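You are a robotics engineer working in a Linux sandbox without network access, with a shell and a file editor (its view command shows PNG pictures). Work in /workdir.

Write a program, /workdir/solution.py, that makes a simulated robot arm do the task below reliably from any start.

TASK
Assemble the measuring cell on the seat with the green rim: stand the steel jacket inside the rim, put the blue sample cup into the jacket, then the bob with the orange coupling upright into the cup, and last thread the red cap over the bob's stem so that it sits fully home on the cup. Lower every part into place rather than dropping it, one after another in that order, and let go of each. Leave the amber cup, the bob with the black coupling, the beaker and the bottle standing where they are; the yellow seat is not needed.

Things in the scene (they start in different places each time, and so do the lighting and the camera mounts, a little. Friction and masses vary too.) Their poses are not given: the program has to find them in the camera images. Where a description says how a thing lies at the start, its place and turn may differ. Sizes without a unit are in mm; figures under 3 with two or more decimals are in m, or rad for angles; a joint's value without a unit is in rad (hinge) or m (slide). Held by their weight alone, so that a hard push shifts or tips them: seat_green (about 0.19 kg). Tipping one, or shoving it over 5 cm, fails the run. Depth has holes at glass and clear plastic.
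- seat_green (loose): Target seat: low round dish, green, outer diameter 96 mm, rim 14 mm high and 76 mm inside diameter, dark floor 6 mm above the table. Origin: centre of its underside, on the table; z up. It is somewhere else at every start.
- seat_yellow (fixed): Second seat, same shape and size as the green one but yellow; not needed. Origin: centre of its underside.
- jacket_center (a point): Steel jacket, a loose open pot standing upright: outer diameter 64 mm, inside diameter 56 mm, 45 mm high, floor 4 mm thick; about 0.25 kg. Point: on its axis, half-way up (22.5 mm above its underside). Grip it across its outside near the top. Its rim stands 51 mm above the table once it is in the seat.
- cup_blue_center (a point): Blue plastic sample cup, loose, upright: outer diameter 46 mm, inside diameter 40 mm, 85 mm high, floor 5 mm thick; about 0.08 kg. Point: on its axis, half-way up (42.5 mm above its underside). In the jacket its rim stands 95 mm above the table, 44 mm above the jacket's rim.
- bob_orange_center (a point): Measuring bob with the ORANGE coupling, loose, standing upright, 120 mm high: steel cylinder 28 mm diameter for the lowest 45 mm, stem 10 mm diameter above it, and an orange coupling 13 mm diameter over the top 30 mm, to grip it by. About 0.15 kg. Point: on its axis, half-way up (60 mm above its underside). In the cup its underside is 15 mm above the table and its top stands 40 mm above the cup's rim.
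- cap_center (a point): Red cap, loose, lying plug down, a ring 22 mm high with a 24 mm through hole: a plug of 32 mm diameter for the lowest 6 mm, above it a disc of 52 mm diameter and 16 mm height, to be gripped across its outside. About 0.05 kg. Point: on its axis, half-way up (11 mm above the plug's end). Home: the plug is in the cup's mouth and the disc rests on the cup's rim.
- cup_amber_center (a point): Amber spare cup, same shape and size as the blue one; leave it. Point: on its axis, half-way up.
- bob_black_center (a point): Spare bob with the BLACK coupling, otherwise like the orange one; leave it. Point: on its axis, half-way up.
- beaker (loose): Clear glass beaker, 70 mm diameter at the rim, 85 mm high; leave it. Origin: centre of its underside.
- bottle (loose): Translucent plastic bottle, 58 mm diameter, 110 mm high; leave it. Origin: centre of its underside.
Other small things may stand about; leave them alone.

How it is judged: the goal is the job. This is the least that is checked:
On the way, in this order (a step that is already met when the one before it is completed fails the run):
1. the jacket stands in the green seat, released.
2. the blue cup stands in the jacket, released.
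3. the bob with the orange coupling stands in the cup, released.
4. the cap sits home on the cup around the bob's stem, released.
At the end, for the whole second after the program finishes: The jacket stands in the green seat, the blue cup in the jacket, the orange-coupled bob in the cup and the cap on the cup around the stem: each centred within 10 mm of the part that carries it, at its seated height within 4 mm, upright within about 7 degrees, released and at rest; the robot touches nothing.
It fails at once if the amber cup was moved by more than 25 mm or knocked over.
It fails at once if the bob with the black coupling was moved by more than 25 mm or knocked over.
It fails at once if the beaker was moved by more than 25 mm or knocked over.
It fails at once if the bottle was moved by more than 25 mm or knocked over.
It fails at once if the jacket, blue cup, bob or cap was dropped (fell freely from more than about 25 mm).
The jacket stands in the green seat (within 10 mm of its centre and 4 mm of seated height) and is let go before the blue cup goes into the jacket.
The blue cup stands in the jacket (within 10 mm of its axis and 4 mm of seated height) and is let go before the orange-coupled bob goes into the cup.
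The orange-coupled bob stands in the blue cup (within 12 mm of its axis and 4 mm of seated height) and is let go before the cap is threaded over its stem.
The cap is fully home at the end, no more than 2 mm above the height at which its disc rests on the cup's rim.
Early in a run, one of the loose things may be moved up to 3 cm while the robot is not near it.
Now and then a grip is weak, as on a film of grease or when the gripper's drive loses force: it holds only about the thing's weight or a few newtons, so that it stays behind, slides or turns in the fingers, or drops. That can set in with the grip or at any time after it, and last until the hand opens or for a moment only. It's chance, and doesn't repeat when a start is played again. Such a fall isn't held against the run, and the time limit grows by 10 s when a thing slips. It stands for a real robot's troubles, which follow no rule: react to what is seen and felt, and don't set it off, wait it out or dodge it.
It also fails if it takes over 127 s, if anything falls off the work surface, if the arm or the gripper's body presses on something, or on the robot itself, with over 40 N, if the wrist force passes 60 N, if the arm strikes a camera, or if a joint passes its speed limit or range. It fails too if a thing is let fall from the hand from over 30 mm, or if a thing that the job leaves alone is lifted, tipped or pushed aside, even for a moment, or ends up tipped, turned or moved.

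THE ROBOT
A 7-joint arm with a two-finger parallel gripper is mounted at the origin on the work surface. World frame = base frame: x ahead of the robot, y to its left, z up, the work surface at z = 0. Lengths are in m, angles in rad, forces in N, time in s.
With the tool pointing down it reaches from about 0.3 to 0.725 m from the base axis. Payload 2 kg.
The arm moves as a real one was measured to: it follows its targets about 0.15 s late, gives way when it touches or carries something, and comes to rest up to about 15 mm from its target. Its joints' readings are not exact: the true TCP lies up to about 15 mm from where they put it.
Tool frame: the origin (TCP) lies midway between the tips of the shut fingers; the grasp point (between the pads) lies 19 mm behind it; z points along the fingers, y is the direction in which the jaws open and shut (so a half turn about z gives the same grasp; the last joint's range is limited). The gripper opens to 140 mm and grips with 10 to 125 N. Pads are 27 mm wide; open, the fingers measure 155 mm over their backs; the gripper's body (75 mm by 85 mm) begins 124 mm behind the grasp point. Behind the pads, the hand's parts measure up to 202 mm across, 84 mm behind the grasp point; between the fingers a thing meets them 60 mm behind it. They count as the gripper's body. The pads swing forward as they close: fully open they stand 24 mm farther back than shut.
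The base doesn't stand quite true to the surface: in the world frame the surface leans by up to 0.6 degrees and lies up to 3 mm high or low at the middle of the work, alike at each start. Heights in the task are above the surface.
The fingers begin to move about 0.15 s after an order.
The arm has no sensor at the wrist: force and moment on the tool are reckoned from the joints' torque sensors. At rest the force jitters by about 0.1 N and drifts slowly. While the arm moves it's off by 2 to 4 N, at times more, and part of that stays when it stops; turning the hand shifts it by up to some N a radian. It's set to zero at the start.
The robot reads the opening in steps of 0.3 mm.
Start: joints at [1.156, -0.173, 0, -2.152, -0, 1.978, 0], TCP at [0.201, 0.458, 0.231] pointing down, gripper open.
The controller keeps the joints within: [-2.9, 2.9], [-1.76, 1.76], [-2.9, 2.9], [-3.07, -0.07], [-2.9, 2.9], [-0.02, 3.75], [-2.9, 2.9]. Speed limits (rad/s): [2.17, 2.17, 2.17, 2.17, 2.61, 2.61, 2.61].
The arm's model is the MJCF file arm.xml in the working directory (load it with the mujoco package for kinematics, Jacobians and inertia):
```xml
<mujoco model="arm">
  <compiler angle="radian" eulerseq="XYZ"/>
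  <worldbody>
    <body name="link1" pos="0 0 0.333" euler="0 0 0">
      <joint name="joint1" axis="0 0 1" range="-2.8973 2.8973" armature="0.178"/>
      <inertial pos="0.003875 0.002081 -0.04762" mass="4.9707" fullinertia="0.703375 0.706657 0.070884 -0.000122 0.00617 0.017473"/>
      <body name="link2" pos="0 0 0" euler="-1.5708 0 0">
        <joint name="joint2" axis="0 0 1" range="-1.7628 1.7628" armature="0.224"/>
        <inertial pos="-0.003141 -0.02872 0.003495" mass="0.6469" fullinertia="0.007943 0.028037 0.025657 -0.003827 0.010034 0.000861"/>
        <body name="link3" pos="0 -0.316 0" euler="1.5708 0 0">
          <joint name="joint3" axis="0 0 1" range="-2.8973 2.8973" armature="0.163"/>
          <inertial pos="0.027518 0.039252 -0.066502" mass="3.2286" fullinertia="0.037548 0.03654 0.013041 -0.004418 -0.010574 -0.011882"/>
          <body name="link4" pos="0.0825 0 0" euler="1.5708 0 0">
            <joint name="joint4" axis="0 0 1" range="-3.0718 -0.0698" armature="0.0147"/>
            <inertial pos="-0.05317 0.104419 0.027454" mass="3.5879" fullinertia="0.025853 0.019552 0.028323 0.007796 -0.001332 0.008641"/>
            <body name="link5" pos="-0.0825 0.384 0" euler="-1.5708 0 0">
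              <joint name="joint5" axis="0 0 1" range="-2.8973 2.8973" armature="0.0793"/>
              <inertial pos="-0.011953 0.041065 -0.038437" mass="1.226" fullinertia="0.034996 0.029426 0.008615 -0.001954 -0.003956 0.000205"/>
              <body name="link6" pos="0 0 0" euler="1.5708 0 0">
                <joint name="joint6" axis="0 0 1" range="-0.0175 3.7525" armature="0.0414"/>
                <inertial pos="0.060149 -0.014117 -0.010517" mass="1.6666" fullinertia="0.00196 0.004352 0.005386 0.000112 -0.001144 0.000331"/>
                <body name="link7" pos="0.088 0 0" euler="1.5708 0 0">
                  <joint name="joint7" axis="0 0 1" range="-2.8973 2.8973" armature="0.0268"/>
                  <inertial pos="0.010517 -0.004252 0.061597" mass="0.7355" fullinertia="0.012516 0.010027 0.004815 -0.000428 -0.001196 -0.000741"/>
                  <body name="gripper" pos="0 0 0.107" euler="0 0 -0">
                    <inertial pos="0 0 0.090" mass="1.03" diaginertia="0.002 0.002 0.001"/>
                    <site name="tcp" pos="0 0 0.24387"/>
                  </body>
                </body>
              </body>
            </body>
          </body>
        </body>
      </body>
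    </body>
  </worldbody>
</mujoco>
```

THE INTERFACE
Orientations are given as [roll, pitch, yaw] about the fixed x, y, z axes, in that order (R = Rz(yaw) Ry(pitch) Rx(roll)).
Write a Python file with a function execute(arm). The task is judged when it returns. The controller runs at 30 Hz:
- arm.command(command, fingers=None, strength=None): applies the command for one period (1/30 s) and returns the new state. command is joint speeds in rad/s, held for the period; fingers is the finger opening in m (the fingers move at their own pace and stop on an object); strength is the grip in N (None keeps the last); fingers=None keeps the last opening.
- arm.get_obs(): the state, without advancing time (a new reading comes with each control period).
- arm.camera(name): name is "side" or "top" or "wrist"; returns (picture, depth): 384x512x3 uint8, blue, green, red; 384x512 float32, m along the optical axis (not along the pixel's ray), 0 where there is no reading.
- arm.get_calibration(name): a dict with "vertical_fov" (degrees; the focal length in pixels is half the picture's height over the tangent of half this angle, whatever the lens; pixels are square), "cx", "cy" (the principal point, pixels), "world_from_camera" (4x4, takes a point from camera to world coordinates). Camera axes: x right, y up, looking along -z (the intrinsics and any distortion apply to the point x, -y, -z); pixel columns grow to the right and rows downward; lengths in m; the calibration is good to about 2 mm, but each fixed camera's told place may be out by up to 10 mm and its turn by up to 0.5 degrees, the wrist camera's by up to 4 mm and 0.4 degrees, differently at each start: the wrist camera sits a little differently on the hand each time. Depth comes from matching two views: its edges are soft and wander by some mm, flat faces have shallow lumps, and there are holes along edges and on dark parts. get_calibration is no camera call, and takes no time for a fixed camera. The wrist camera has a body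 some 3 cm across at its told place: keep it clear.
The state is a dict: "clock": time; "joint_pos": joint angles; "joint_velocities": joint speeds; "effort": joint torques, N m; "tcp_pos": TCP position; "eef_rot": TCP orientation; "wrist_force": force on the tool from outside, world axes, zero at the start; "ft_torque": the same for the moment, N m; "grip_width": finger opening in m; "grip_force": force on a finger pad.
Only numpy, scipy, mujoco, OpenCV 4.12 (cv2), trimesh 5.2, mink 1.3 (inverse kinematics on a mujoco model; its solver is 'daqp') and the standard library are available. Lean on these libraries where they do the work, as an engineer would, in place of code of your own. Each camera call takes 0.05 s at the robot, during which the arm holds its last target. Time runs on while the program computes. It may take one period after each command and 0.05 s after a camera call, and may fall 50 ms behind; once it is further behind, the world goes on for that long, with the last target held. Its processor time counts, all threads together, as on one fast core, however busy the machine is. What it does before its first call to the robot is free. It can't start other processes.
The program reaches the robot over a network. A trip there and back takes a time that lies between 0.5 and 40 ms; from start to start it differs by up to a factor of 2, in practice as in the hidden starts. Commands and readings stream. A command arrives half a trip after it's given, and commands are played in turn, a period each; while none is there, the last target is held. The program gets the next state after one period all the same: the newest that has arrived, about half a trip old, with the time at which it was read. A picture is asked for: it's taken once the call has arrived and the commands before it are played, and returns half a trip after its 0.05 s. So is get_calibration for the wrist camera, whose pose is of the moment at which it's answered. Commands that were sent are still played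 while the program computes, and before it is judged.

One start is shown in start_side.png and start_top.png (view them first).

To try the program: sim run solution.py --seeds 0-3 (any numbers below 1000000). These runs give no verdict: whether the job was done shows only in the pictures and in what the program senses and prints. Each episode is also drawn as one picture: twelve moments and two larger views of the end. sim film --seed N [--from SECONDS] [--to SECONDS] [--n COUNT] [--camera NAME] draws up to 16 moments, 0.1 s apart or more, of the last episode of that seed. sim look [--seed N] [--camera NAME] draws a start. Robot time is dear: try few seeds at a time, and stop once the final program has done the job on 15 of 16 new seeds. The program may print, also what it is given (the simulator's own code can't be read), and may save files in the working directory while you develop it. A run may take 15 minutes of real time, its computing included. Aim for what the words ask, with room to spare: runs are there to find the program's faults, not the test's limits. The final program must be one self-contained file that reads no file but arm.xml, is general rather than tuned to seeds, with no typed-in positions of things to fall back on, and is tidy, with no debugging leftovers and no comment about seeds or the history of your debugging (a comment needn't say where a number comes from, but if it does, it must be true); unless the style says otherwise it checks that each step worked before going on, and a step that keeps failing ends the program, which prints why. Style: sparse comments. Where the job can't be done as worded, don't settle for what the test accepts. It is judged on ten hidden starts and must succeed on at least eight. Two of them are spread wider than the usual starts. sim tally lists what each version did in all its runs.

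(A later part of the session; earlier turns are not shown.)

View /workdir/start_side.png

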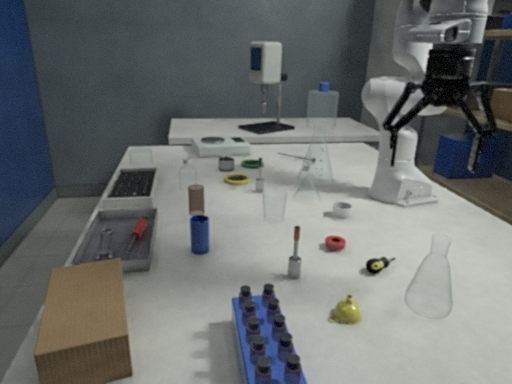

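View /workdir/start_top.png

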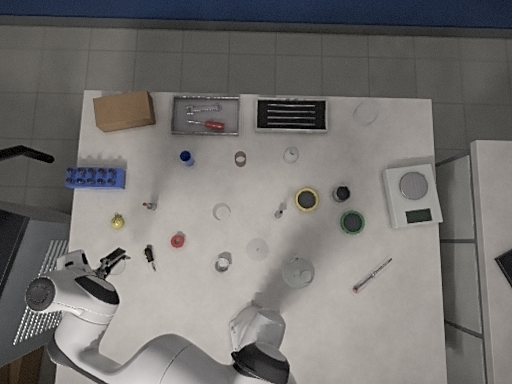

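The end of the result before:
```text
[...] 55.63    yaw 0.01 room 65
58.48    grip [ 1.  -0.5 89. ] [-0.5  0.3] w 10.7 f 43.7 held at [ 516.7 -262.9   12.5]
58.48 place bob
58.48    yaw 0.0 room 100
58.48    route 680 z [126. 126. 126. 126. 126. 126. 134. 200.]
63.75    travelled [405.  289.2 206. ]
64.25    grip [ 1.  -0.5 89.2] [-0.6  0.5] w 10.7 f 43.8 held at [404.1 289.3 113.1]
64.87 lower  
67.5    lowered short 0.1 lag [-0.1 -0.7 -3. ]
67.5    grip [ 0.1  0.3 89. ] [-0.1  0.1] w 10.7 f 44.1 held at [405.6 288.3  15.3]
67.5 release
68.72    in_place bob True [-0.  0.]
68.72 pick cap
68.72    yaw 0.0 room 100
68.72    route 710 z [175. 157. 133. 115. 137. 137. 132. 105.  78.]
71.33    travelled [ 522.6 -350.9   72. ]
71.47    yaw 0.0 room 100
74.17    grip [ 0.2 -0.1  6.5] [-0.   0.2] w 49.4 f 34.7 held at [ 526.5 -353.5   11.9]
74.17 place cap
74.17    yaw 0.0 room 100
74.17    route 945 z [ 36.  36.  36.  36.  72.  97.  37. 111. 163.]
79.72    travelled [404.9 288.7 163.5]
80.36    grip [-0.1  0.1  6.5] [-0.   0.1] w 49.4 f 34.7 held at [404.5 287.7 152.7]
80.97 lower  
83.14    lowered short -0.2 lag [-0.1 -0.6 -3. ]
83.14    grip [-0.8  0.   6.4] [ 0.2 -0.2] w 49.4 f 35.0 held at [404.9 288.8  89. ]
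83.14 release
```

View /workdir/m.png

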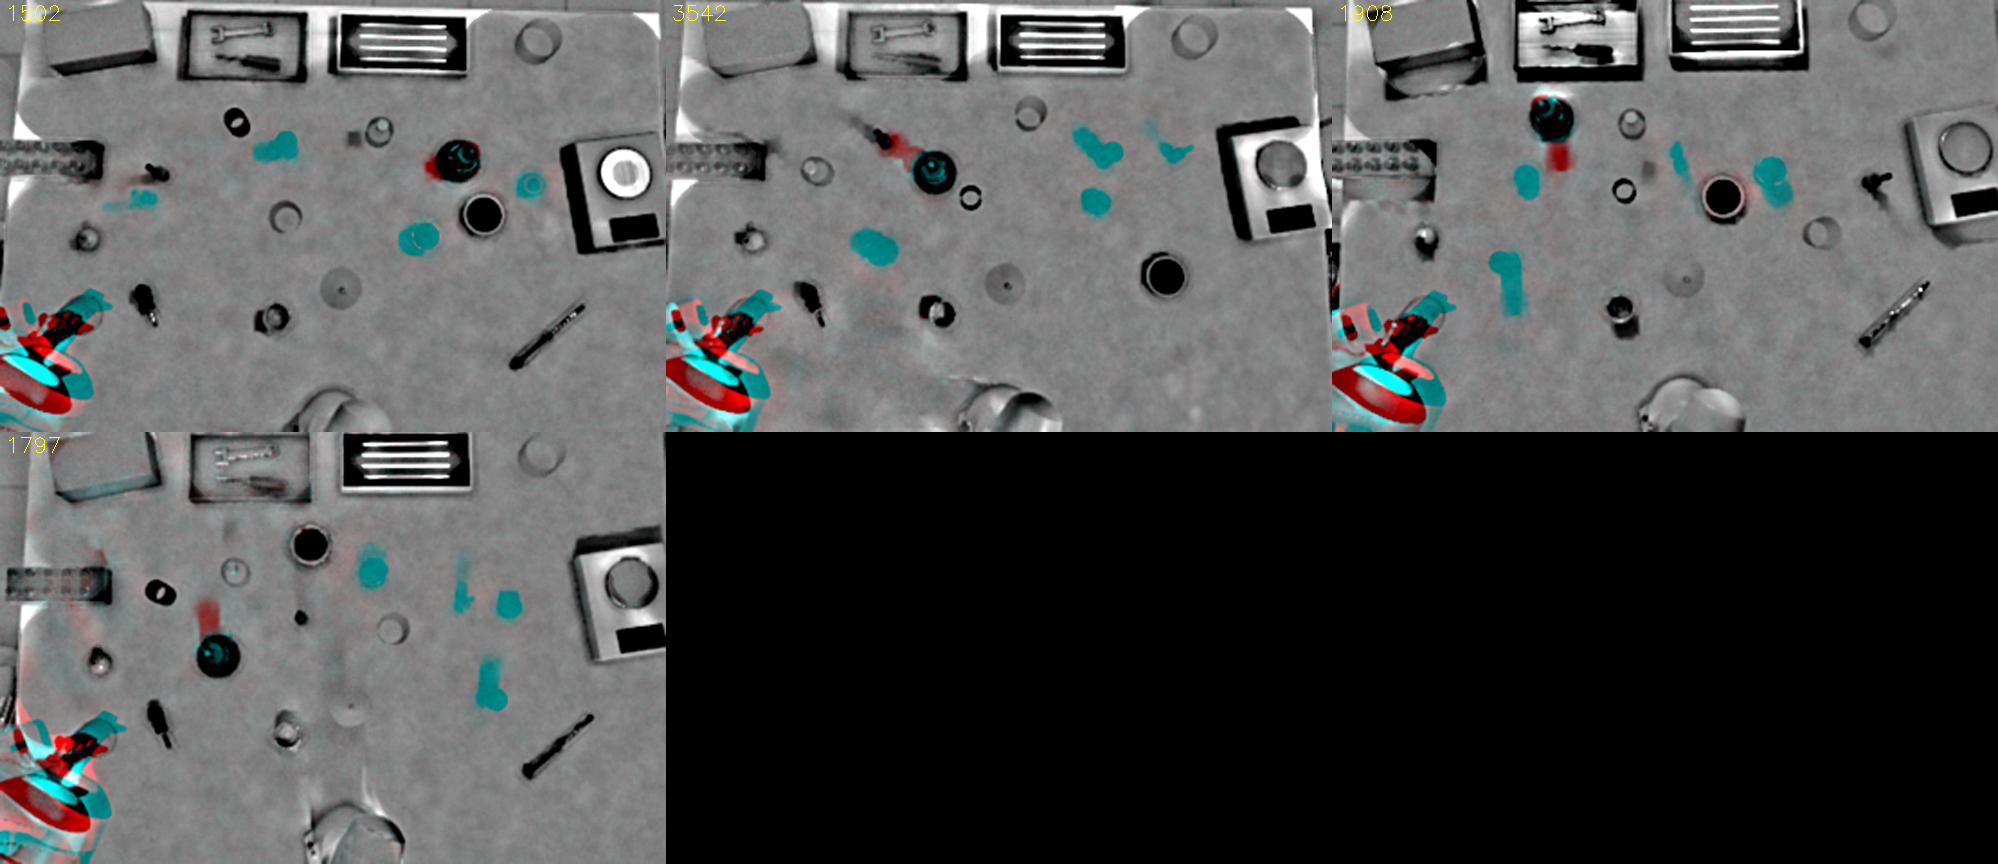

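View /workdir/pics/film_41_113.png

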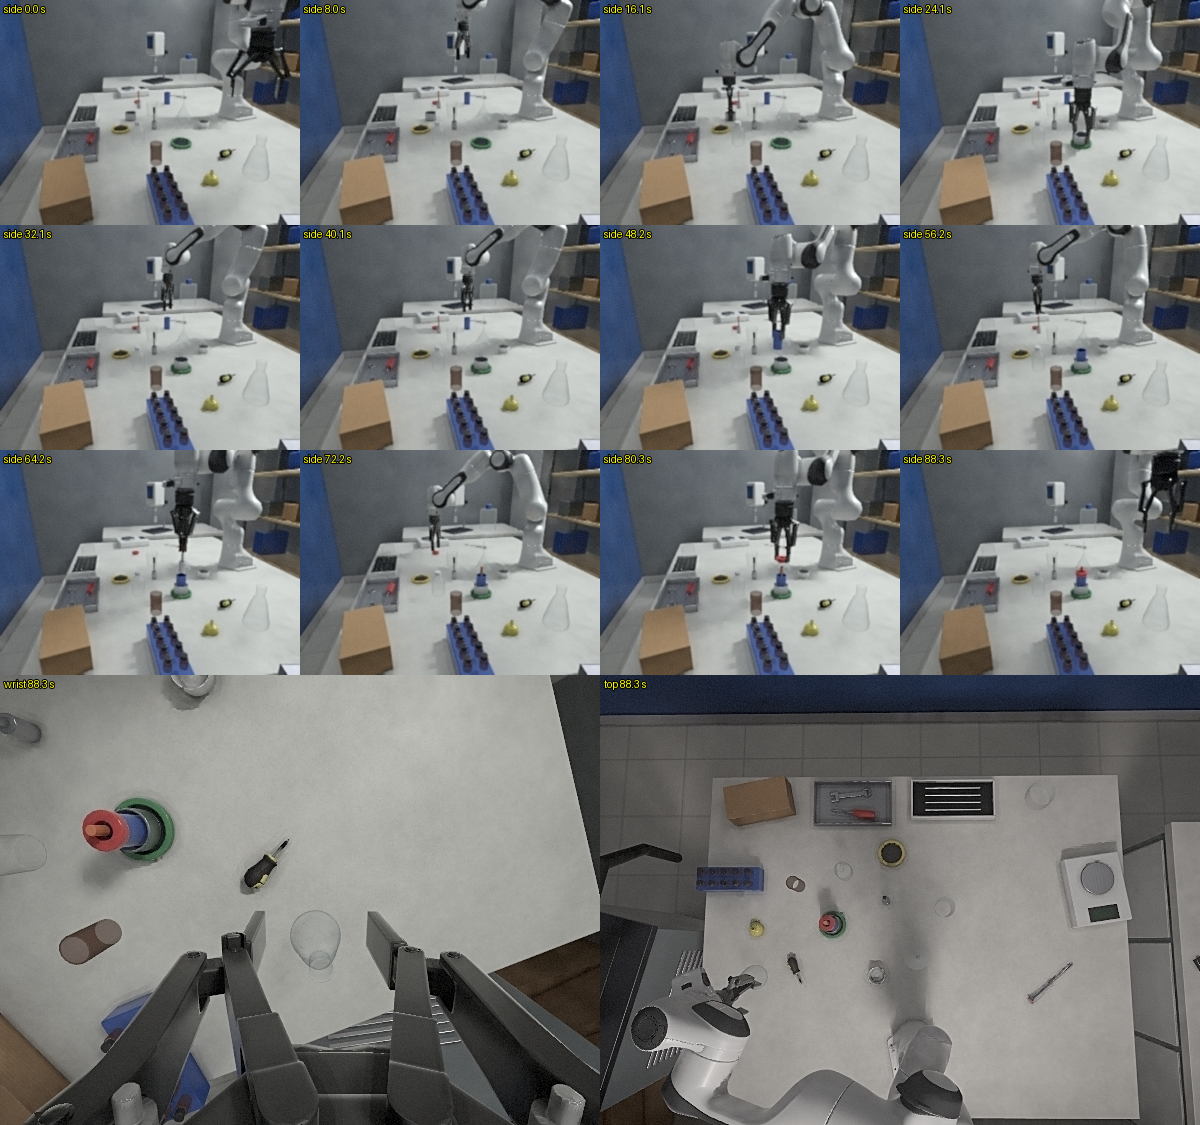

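```bash
cd /workdir && md5sum solution.py && sim run solution.py --seeds 200-207
```

```text
345ac0f9c20677b098d2b51b6dbbe114  solution.py
seed 200: ran (62.8 s, 1.98 s of it while the program computed)
  peaks (forces smoothed over 0.04 s; joint_speed as a share of its limit): {'wrist_N': 5.39, 'joint_speed': 0.52}
  printed:
    The cell is assembled.
seed 201: ran (79.27 s, 2.01 s of it while the program computed)
  peaks (forces smoothed over 0.04 s; joint_speed as a share of its limit): {'wrist_N': 5.77, 'joint_speed': 0.52}
  printed:
    Trying again: the grip on the bob is weak.
    Trying again: the bob slides in the fingers.
    The cell is assembled.
seed 202: ran (70.76 s, 2.22 s of it while the program computed)
  peaks (forces smoothed over 0.04 s; joint_speed as a share of its limit): {'wrist_N': 5.23, 'joint_speed': 0.52}
  printed:
    Trying again: the grip on the cap gave way.
    The cell is assembled.
seed 203: ran (74.74 s, 2.25 s of it while the program computed)
  peaks (forces smoothed over 0.04 s; joint_speed as a share of its limit): {'wrist_N': 6.76, 'joint_speed': 0.54}
  printed:
    Trying again: the grip on the blue cup is weak.
    The cell is assembled.
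seed 204: ran (86.82 s, 2.35 s of it while the program computed)
  peaks (forces smoothed over 0.04 s; joint_speed as a share of its limit): {'wrist_N': 5.15, 'joint_speed': 0.55}
  printed:
    Trying again: the grip on the jacket is weak.
    Trying again: the grip on the bob gave way.
    The cell is assembled.
seed 205: ran (69.99 s, 2.12 s of it while the program computed)
  peaks (forces smoothed over 0.04 s; joint_speed as a share of its limit): {'wrist_N': 4.99, 'joint_speed': 0.56}
  printed:
    The cell is assembled.
seed 206: ran (62.63 s, 2.16 s of it while the program computed)
  peaks (forces smoothed over 0.04 s; joint_speed as a share of its limit): {'wrist_N': 5.25, 'joint_speed': 0.52}
  printed:
    The cell is assembled.
seed 207: ran (81.22 s, 2.56 s of it while the program computed)
  peaks (forces smoothed over 0.04 s; joint_speed as a share of its limit): {'wrist_N': 5.77, 'joint_speed': 0.56}
  printed:
    Trying again: the jacket slides in the fingers.
    Trying again: the grip on the cap gave way.
    The cell is assembled.
seed 200 drawn, picture: /workdir/pics/film_49_200.png
seed 201 drawn, picture: /workdir/pics/film_49_201.png
seed 202 drawn, picture: /workdir/pics/film_49_202.png
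seed 203 drawn, picture: /workdir/pics/film_49_203.png
seed 204 drawn, picture: /workdir/pics/film_49_204.png
seed 205 drawn, picture: /workdir/pics/film_49_205.png
seed 206 drawn, picture: /workdir/pics/film_49_206.png
seed 207 drawn, picture: /workdir/pics/film_49_207.png
8 run
```

```bash
cd /workdir && sim tally | tail -2; cat > ends.py <<'E'
import sys,glob,cv2,numpy as np
T=[]
for s in sys.argv[1:]:
    f=sorted(glob.glob(f'pics/film_*_{s}.png'))[-1];i=cv2.imread(f)[675:];i=cv2.resize(i,None,fx=.8,fy=.8,interpolation=cv2.INTER_AREA);cv2.putText(i,s,(120,25),0,.8,(0,255,255),2);T.append(i)
cv2.imwrite('m.png',np.vstack([np.hstack(T[k:k+2]) for k in range(0,len(T),2)]))
E
python ends.py 200 201 202 203 204 205 206 207
```

View /workdir/m.png

```text
version 13, dbg.py: 4 runs, on seeds 110-113; peak wrist force 6 N, highest fall 0 mm, largest shift of a thing to be left alone 0 mm
version 14, solution.py as it stands: 8 runs, on seeds 200-207; peak wrist force 7 N, highest fall 0 mm, largest shift of a thing to be left alone 0 mm
```

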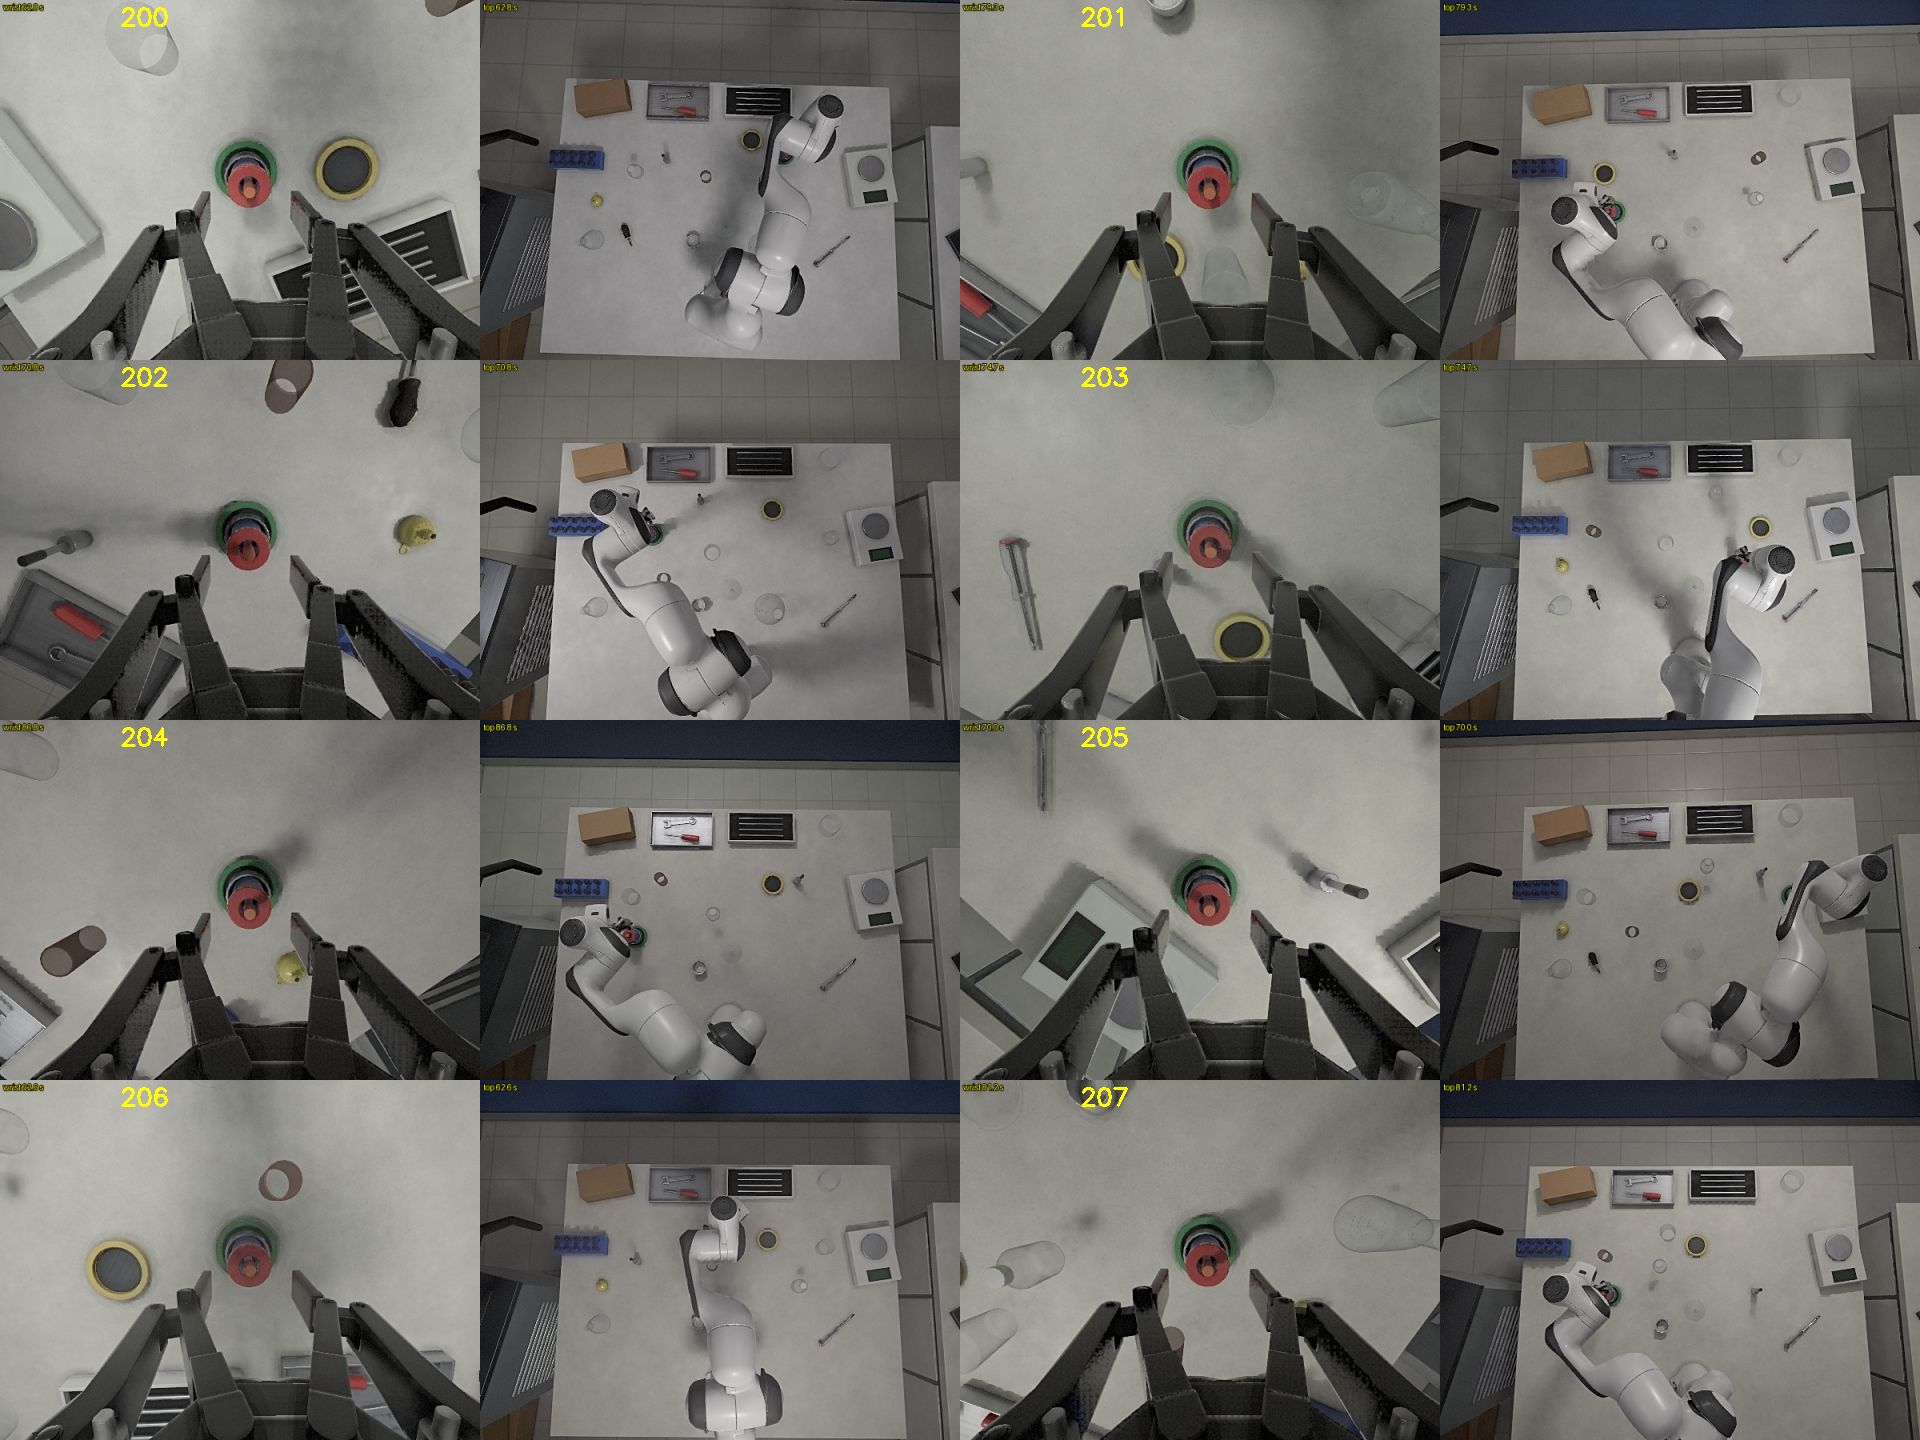

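```bash
cd /workdir && sim run solution.py --seeds 208-215 | grep -v drawn; sim tally | tail -1; python ends.py 208 209 210 211 212 213 214 215
```

View /workdir/m.png

```text
seed 208: ran (72.28 s, 2.08 s of it while the program computed)
  peaks (forces smoothed over 0.04 s; joint_speed as a share of its limit): {'wrist_N': 5.06, 'joint_speed': 0.52}
  printed:
    The cell is assembled.
seed 209: ran (73.83 s, 2.02 s of it while the program computed)
  peaks (forces smoothed over 0.04 s; joint_speed as a share of its limit): {'wrist_N': 6.84, 'joint_speed': 0.55}
  printed:
    Trying again: the grip on the jacket is weak.
    The cell is assembled.
seed 210: ran (72.32 s, 2.35 s of it while the program computed)
  peaks (forces smoothed over 0.04 s; joint_speed as a share of its limit): {'wrist_N': 5.81, 'joint_speed': 0.52}
  printed:
    Trying again: the grip on the blue cup gave way.
    Trying again: the grip on the cap is weak.
    Trying again: the grip on the cap is weak.
    The cell is assembled.
seed 211: ran (72.37 s, 2.14 s of it while the program computed)
  peaks (forces smoothed over 0.04 s; joint_speed as a share of its limit): {'wrist_N': 5.79, 'joint_speed': 0.52}
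  printed:
    The cell is assembled.
seed 212: ran (63.5 s, 2.23 s of it while the program computed)
  peaks (forces smoothed over 0.04 s; joint_speed as a share of its limit): {'wrist_N': 4.75, 'joint_speed': 0.52}
  printed:
    The cell is assembled.
seed 213: ran (68.62 s, 2.12 s of it while the program computed)
  peaks (forces smoothed over 0.04 s; joint_speed as a share of its limit): {'wrist_N': 5.89, 'joint_speed': 0.54}
  printed:
    Trying again: the grip on the cap is weak.
    The cell is assembled.
seed 214: ran (65.33 s, 1.99 s of it while the program computed)
  peaks (forces smoothed over 0.04 s; joint_speed as a share of its limit): {'wrist_N': 5.53, 'joint_speed': 0.56}
  printed:
    The cell is assembled.
seed 215: ran (69.84 s, 2.14 s of it while the program computed)
  peaks (forces smoothed over 0.04 s; joint_speed as a share of its limit): {'wrist_N': 5.93, 'joint_speed': 0.52}
  printed:
    Trying again: the grip on the jacket gave way.
    The cell is assembled.
8 run
version 14, solution.py as it stands: 16 runs, on seeds 200-215; peak wrist force 7 N, highest fall 0 mm, largest shift of a thing to be left alone 0 mm
```

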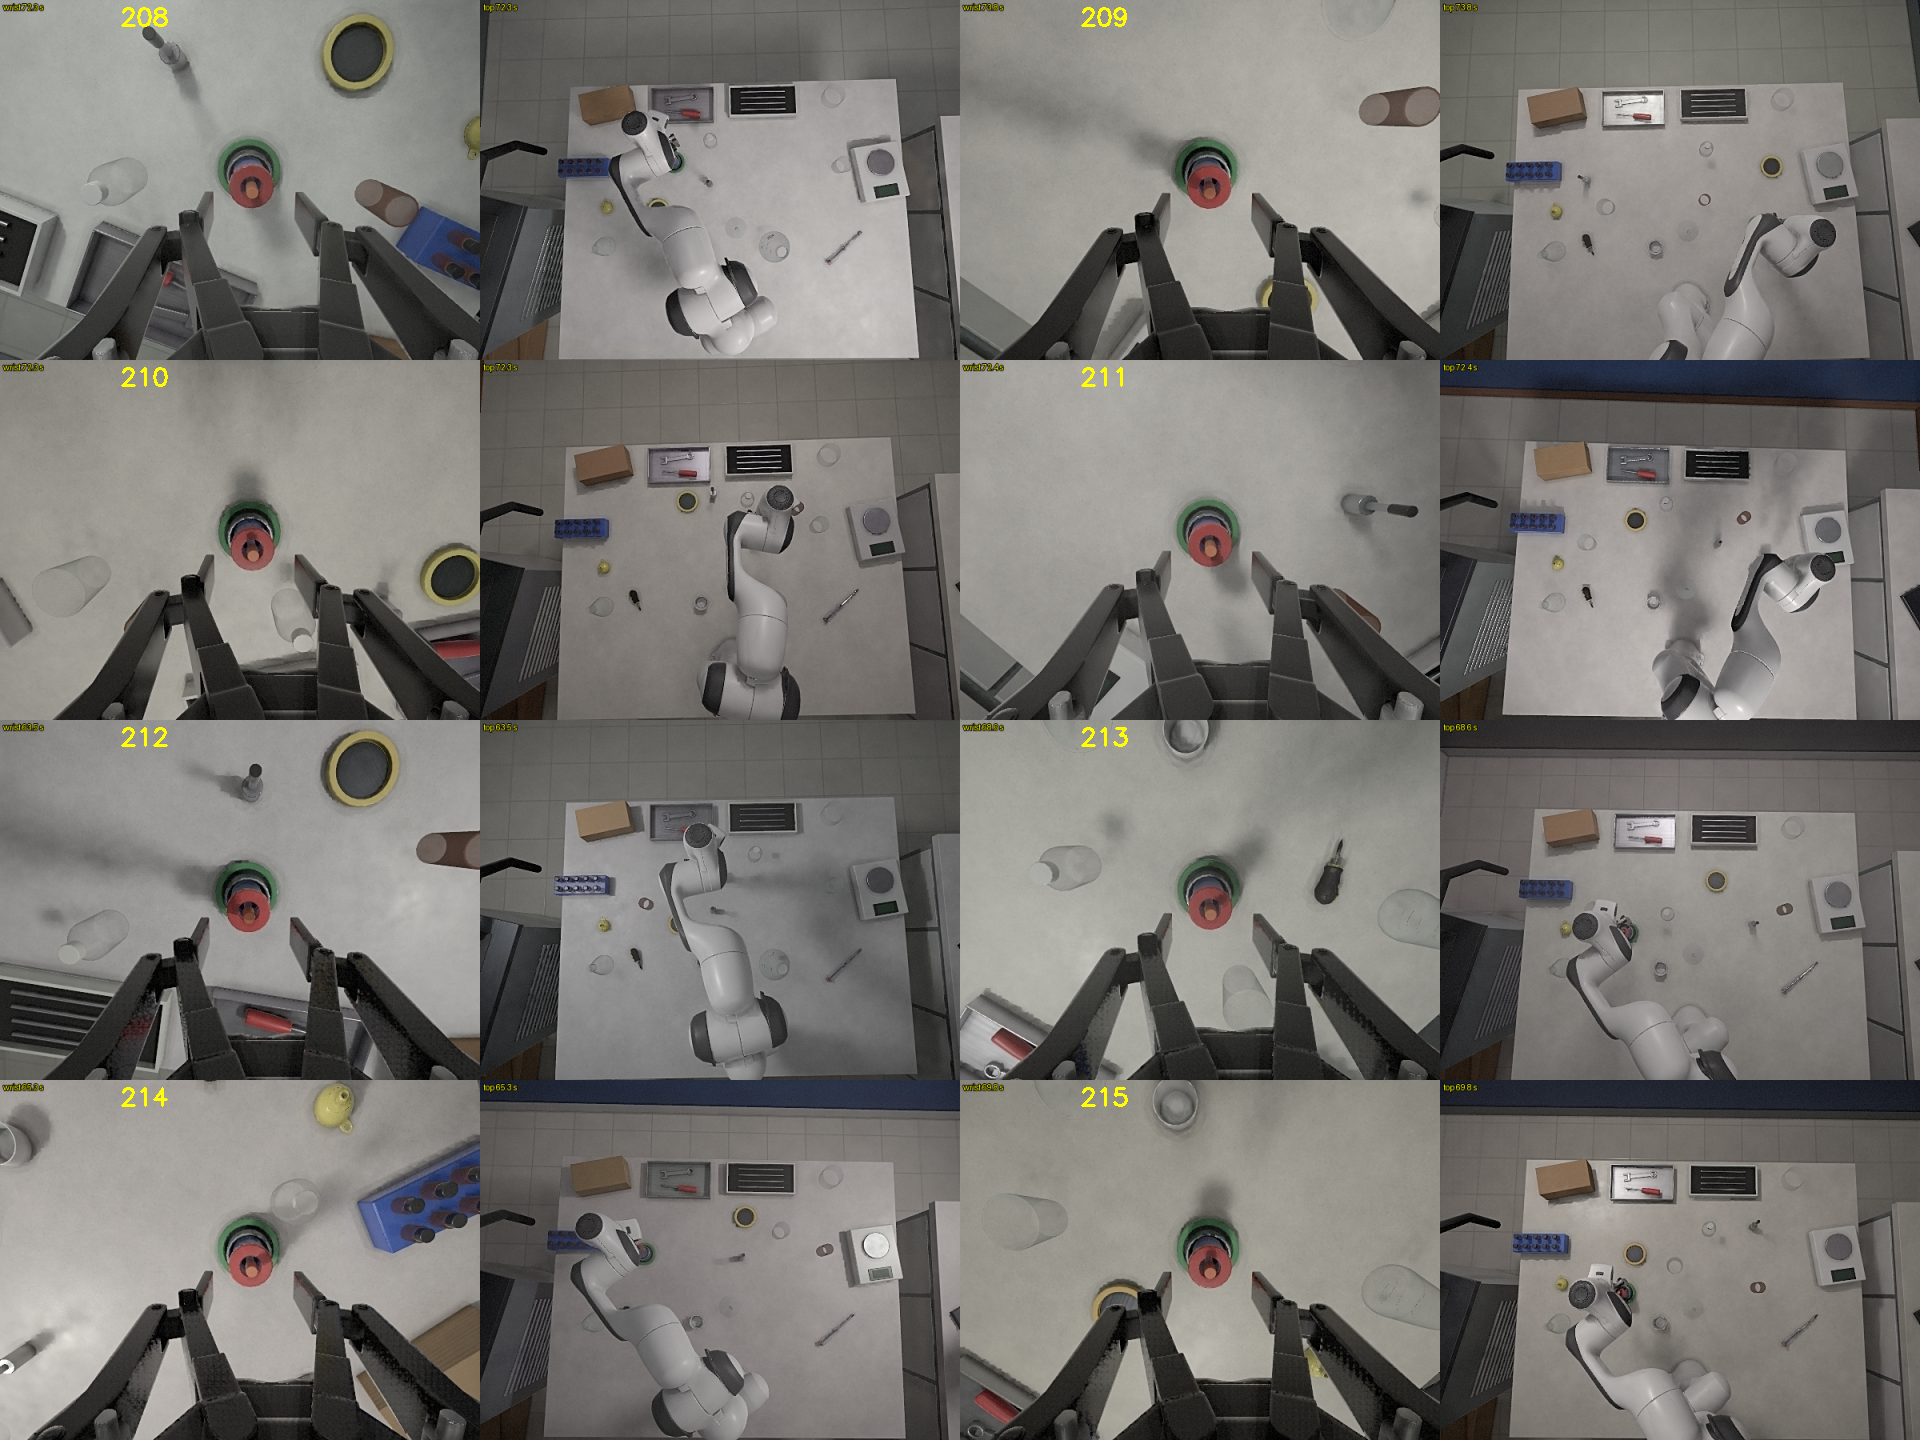

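```bash
cd /workdir && md5sum solution.py; for a in "202 55 70" "204 53 76" "207 62 81" "210 29 44" "215 16 31"; do set -- $a; sim film --seed $1 --from $2 --to $3 --n 16 --camera wrist; done
```

```text
345ac0f9c20677b098d2b51b6dbbe114  solution.py
picture: /workdir/pics/part_3_202.png
picture: /workdir/pics/part_4_204.png
picture: /workdir/pics/part_5_207.png
picture: /workdir/pics/part_6_210.png
picture: /workdir/pics/part_7_215.png
```

View /workdir/pics/part_3_202.png

View /workdir/pics/part_4_204.png

View /workdir/pics/part_5_207.png

View /workdir/pics/part_6_210.png

View /workdir/pics/part_7_215.png

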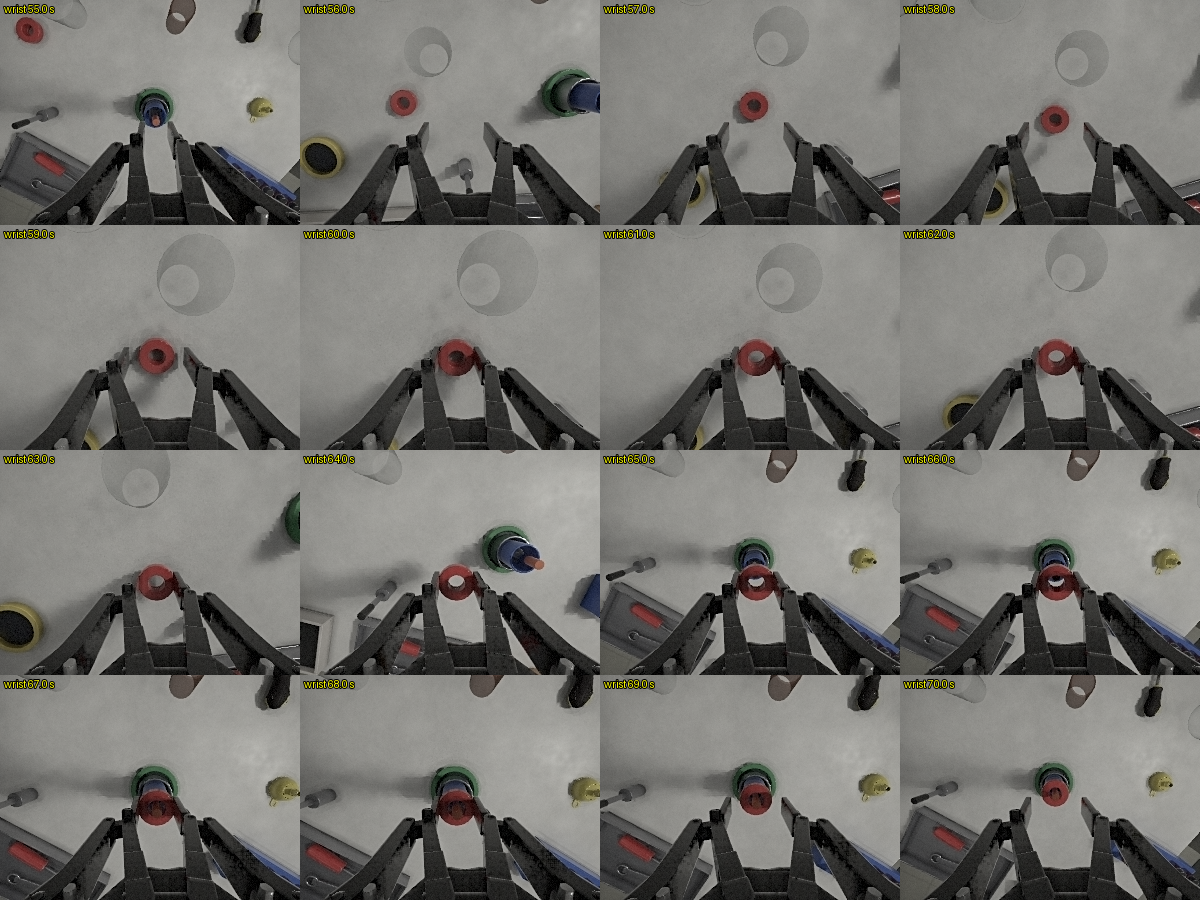

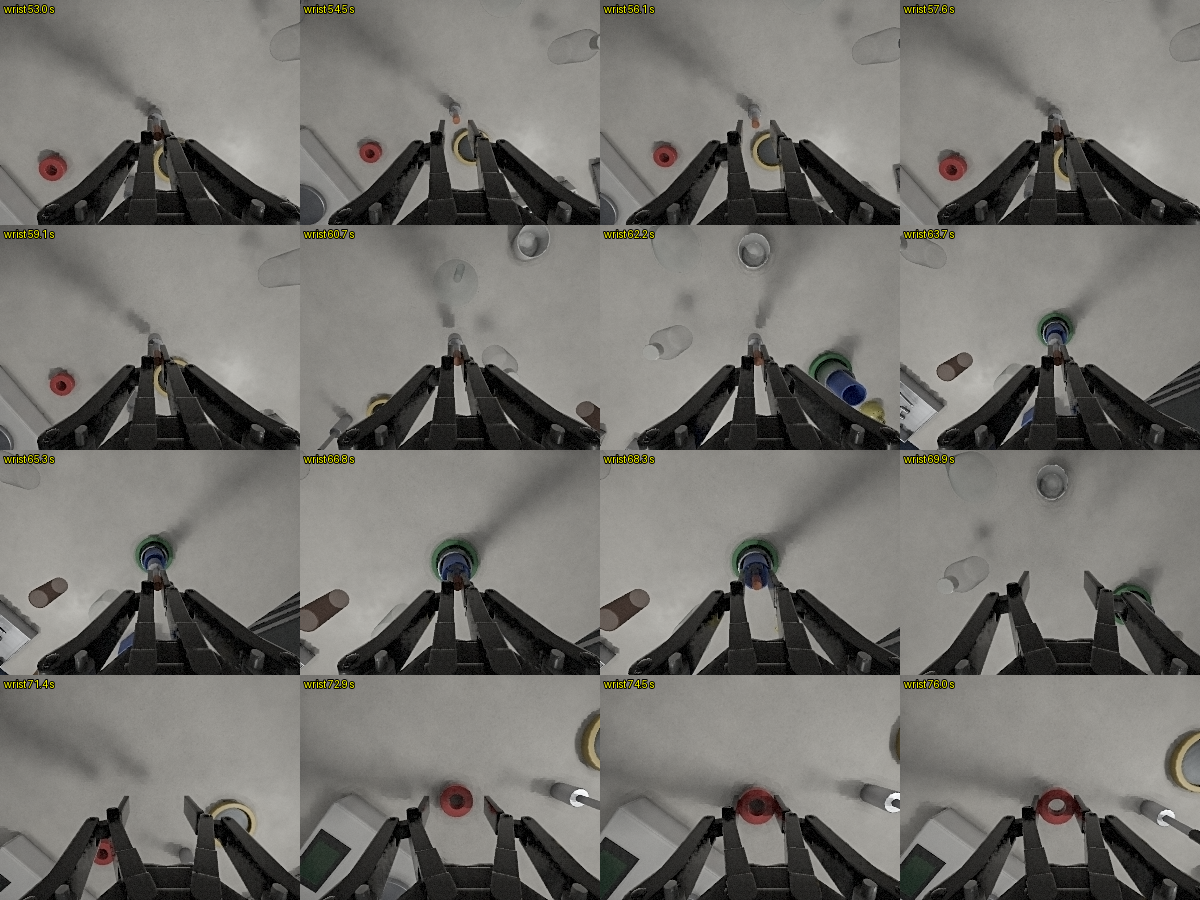

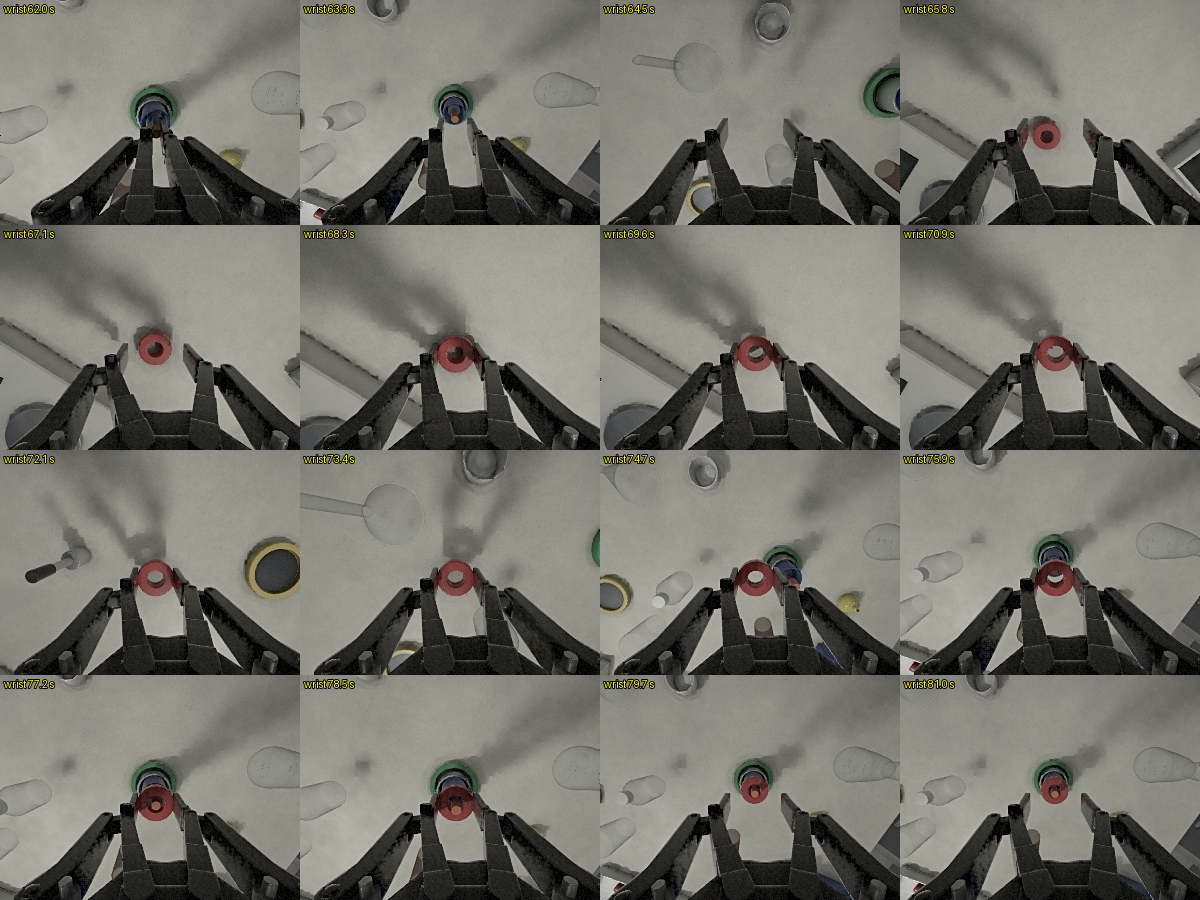

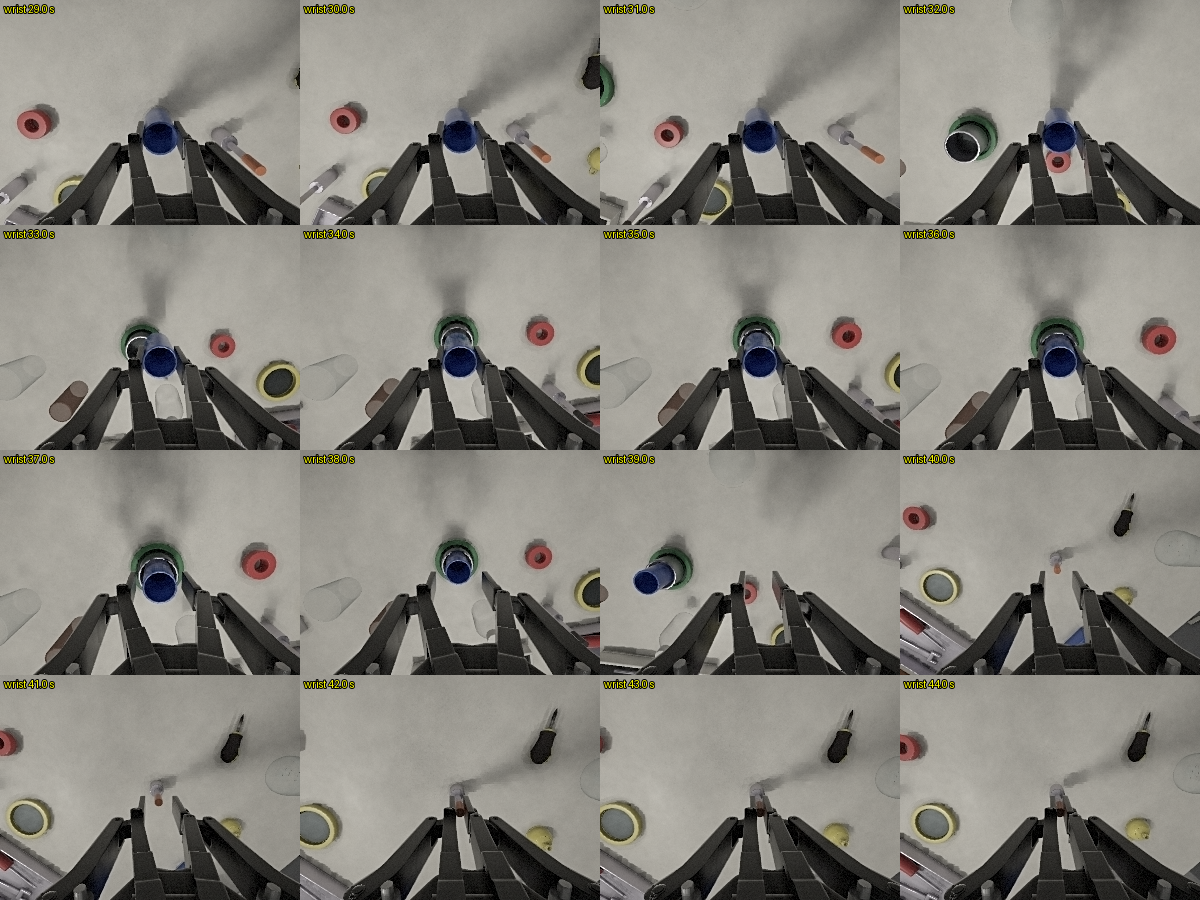

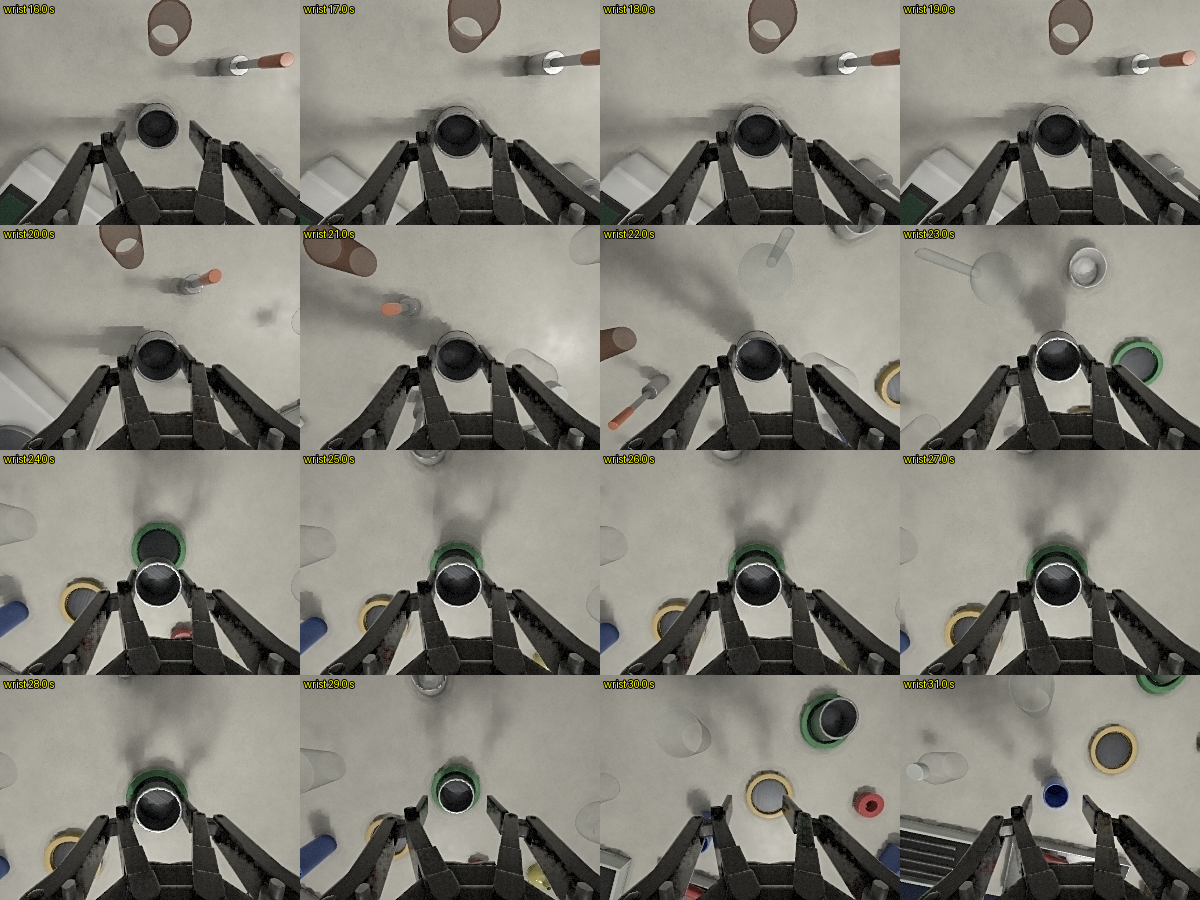

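```bash
cd /workdir && f=$(sim film --seed 204 --from 46.5 --to 54 --n 16 --camera wrist | sed 's/picture: //'); cp $f m.png
```

View /workdir/m.png

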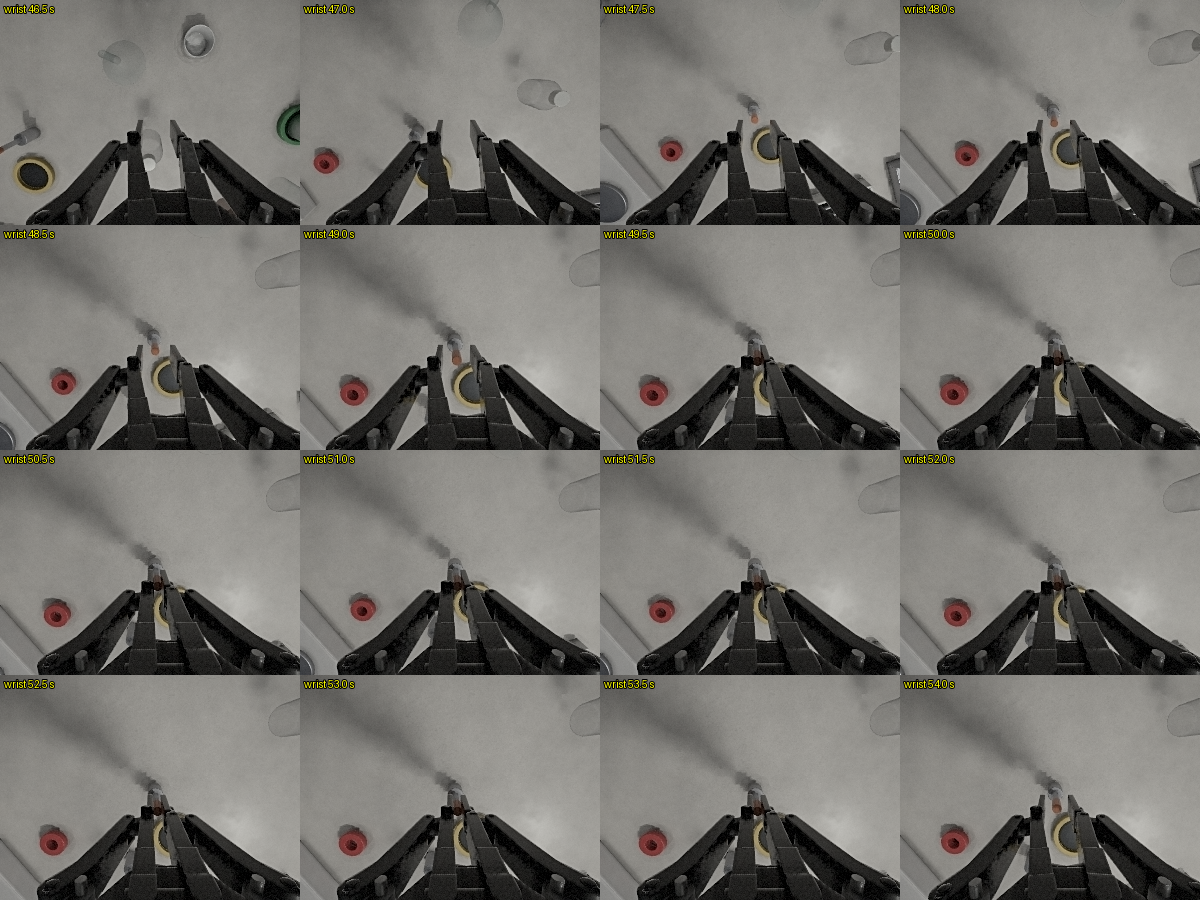

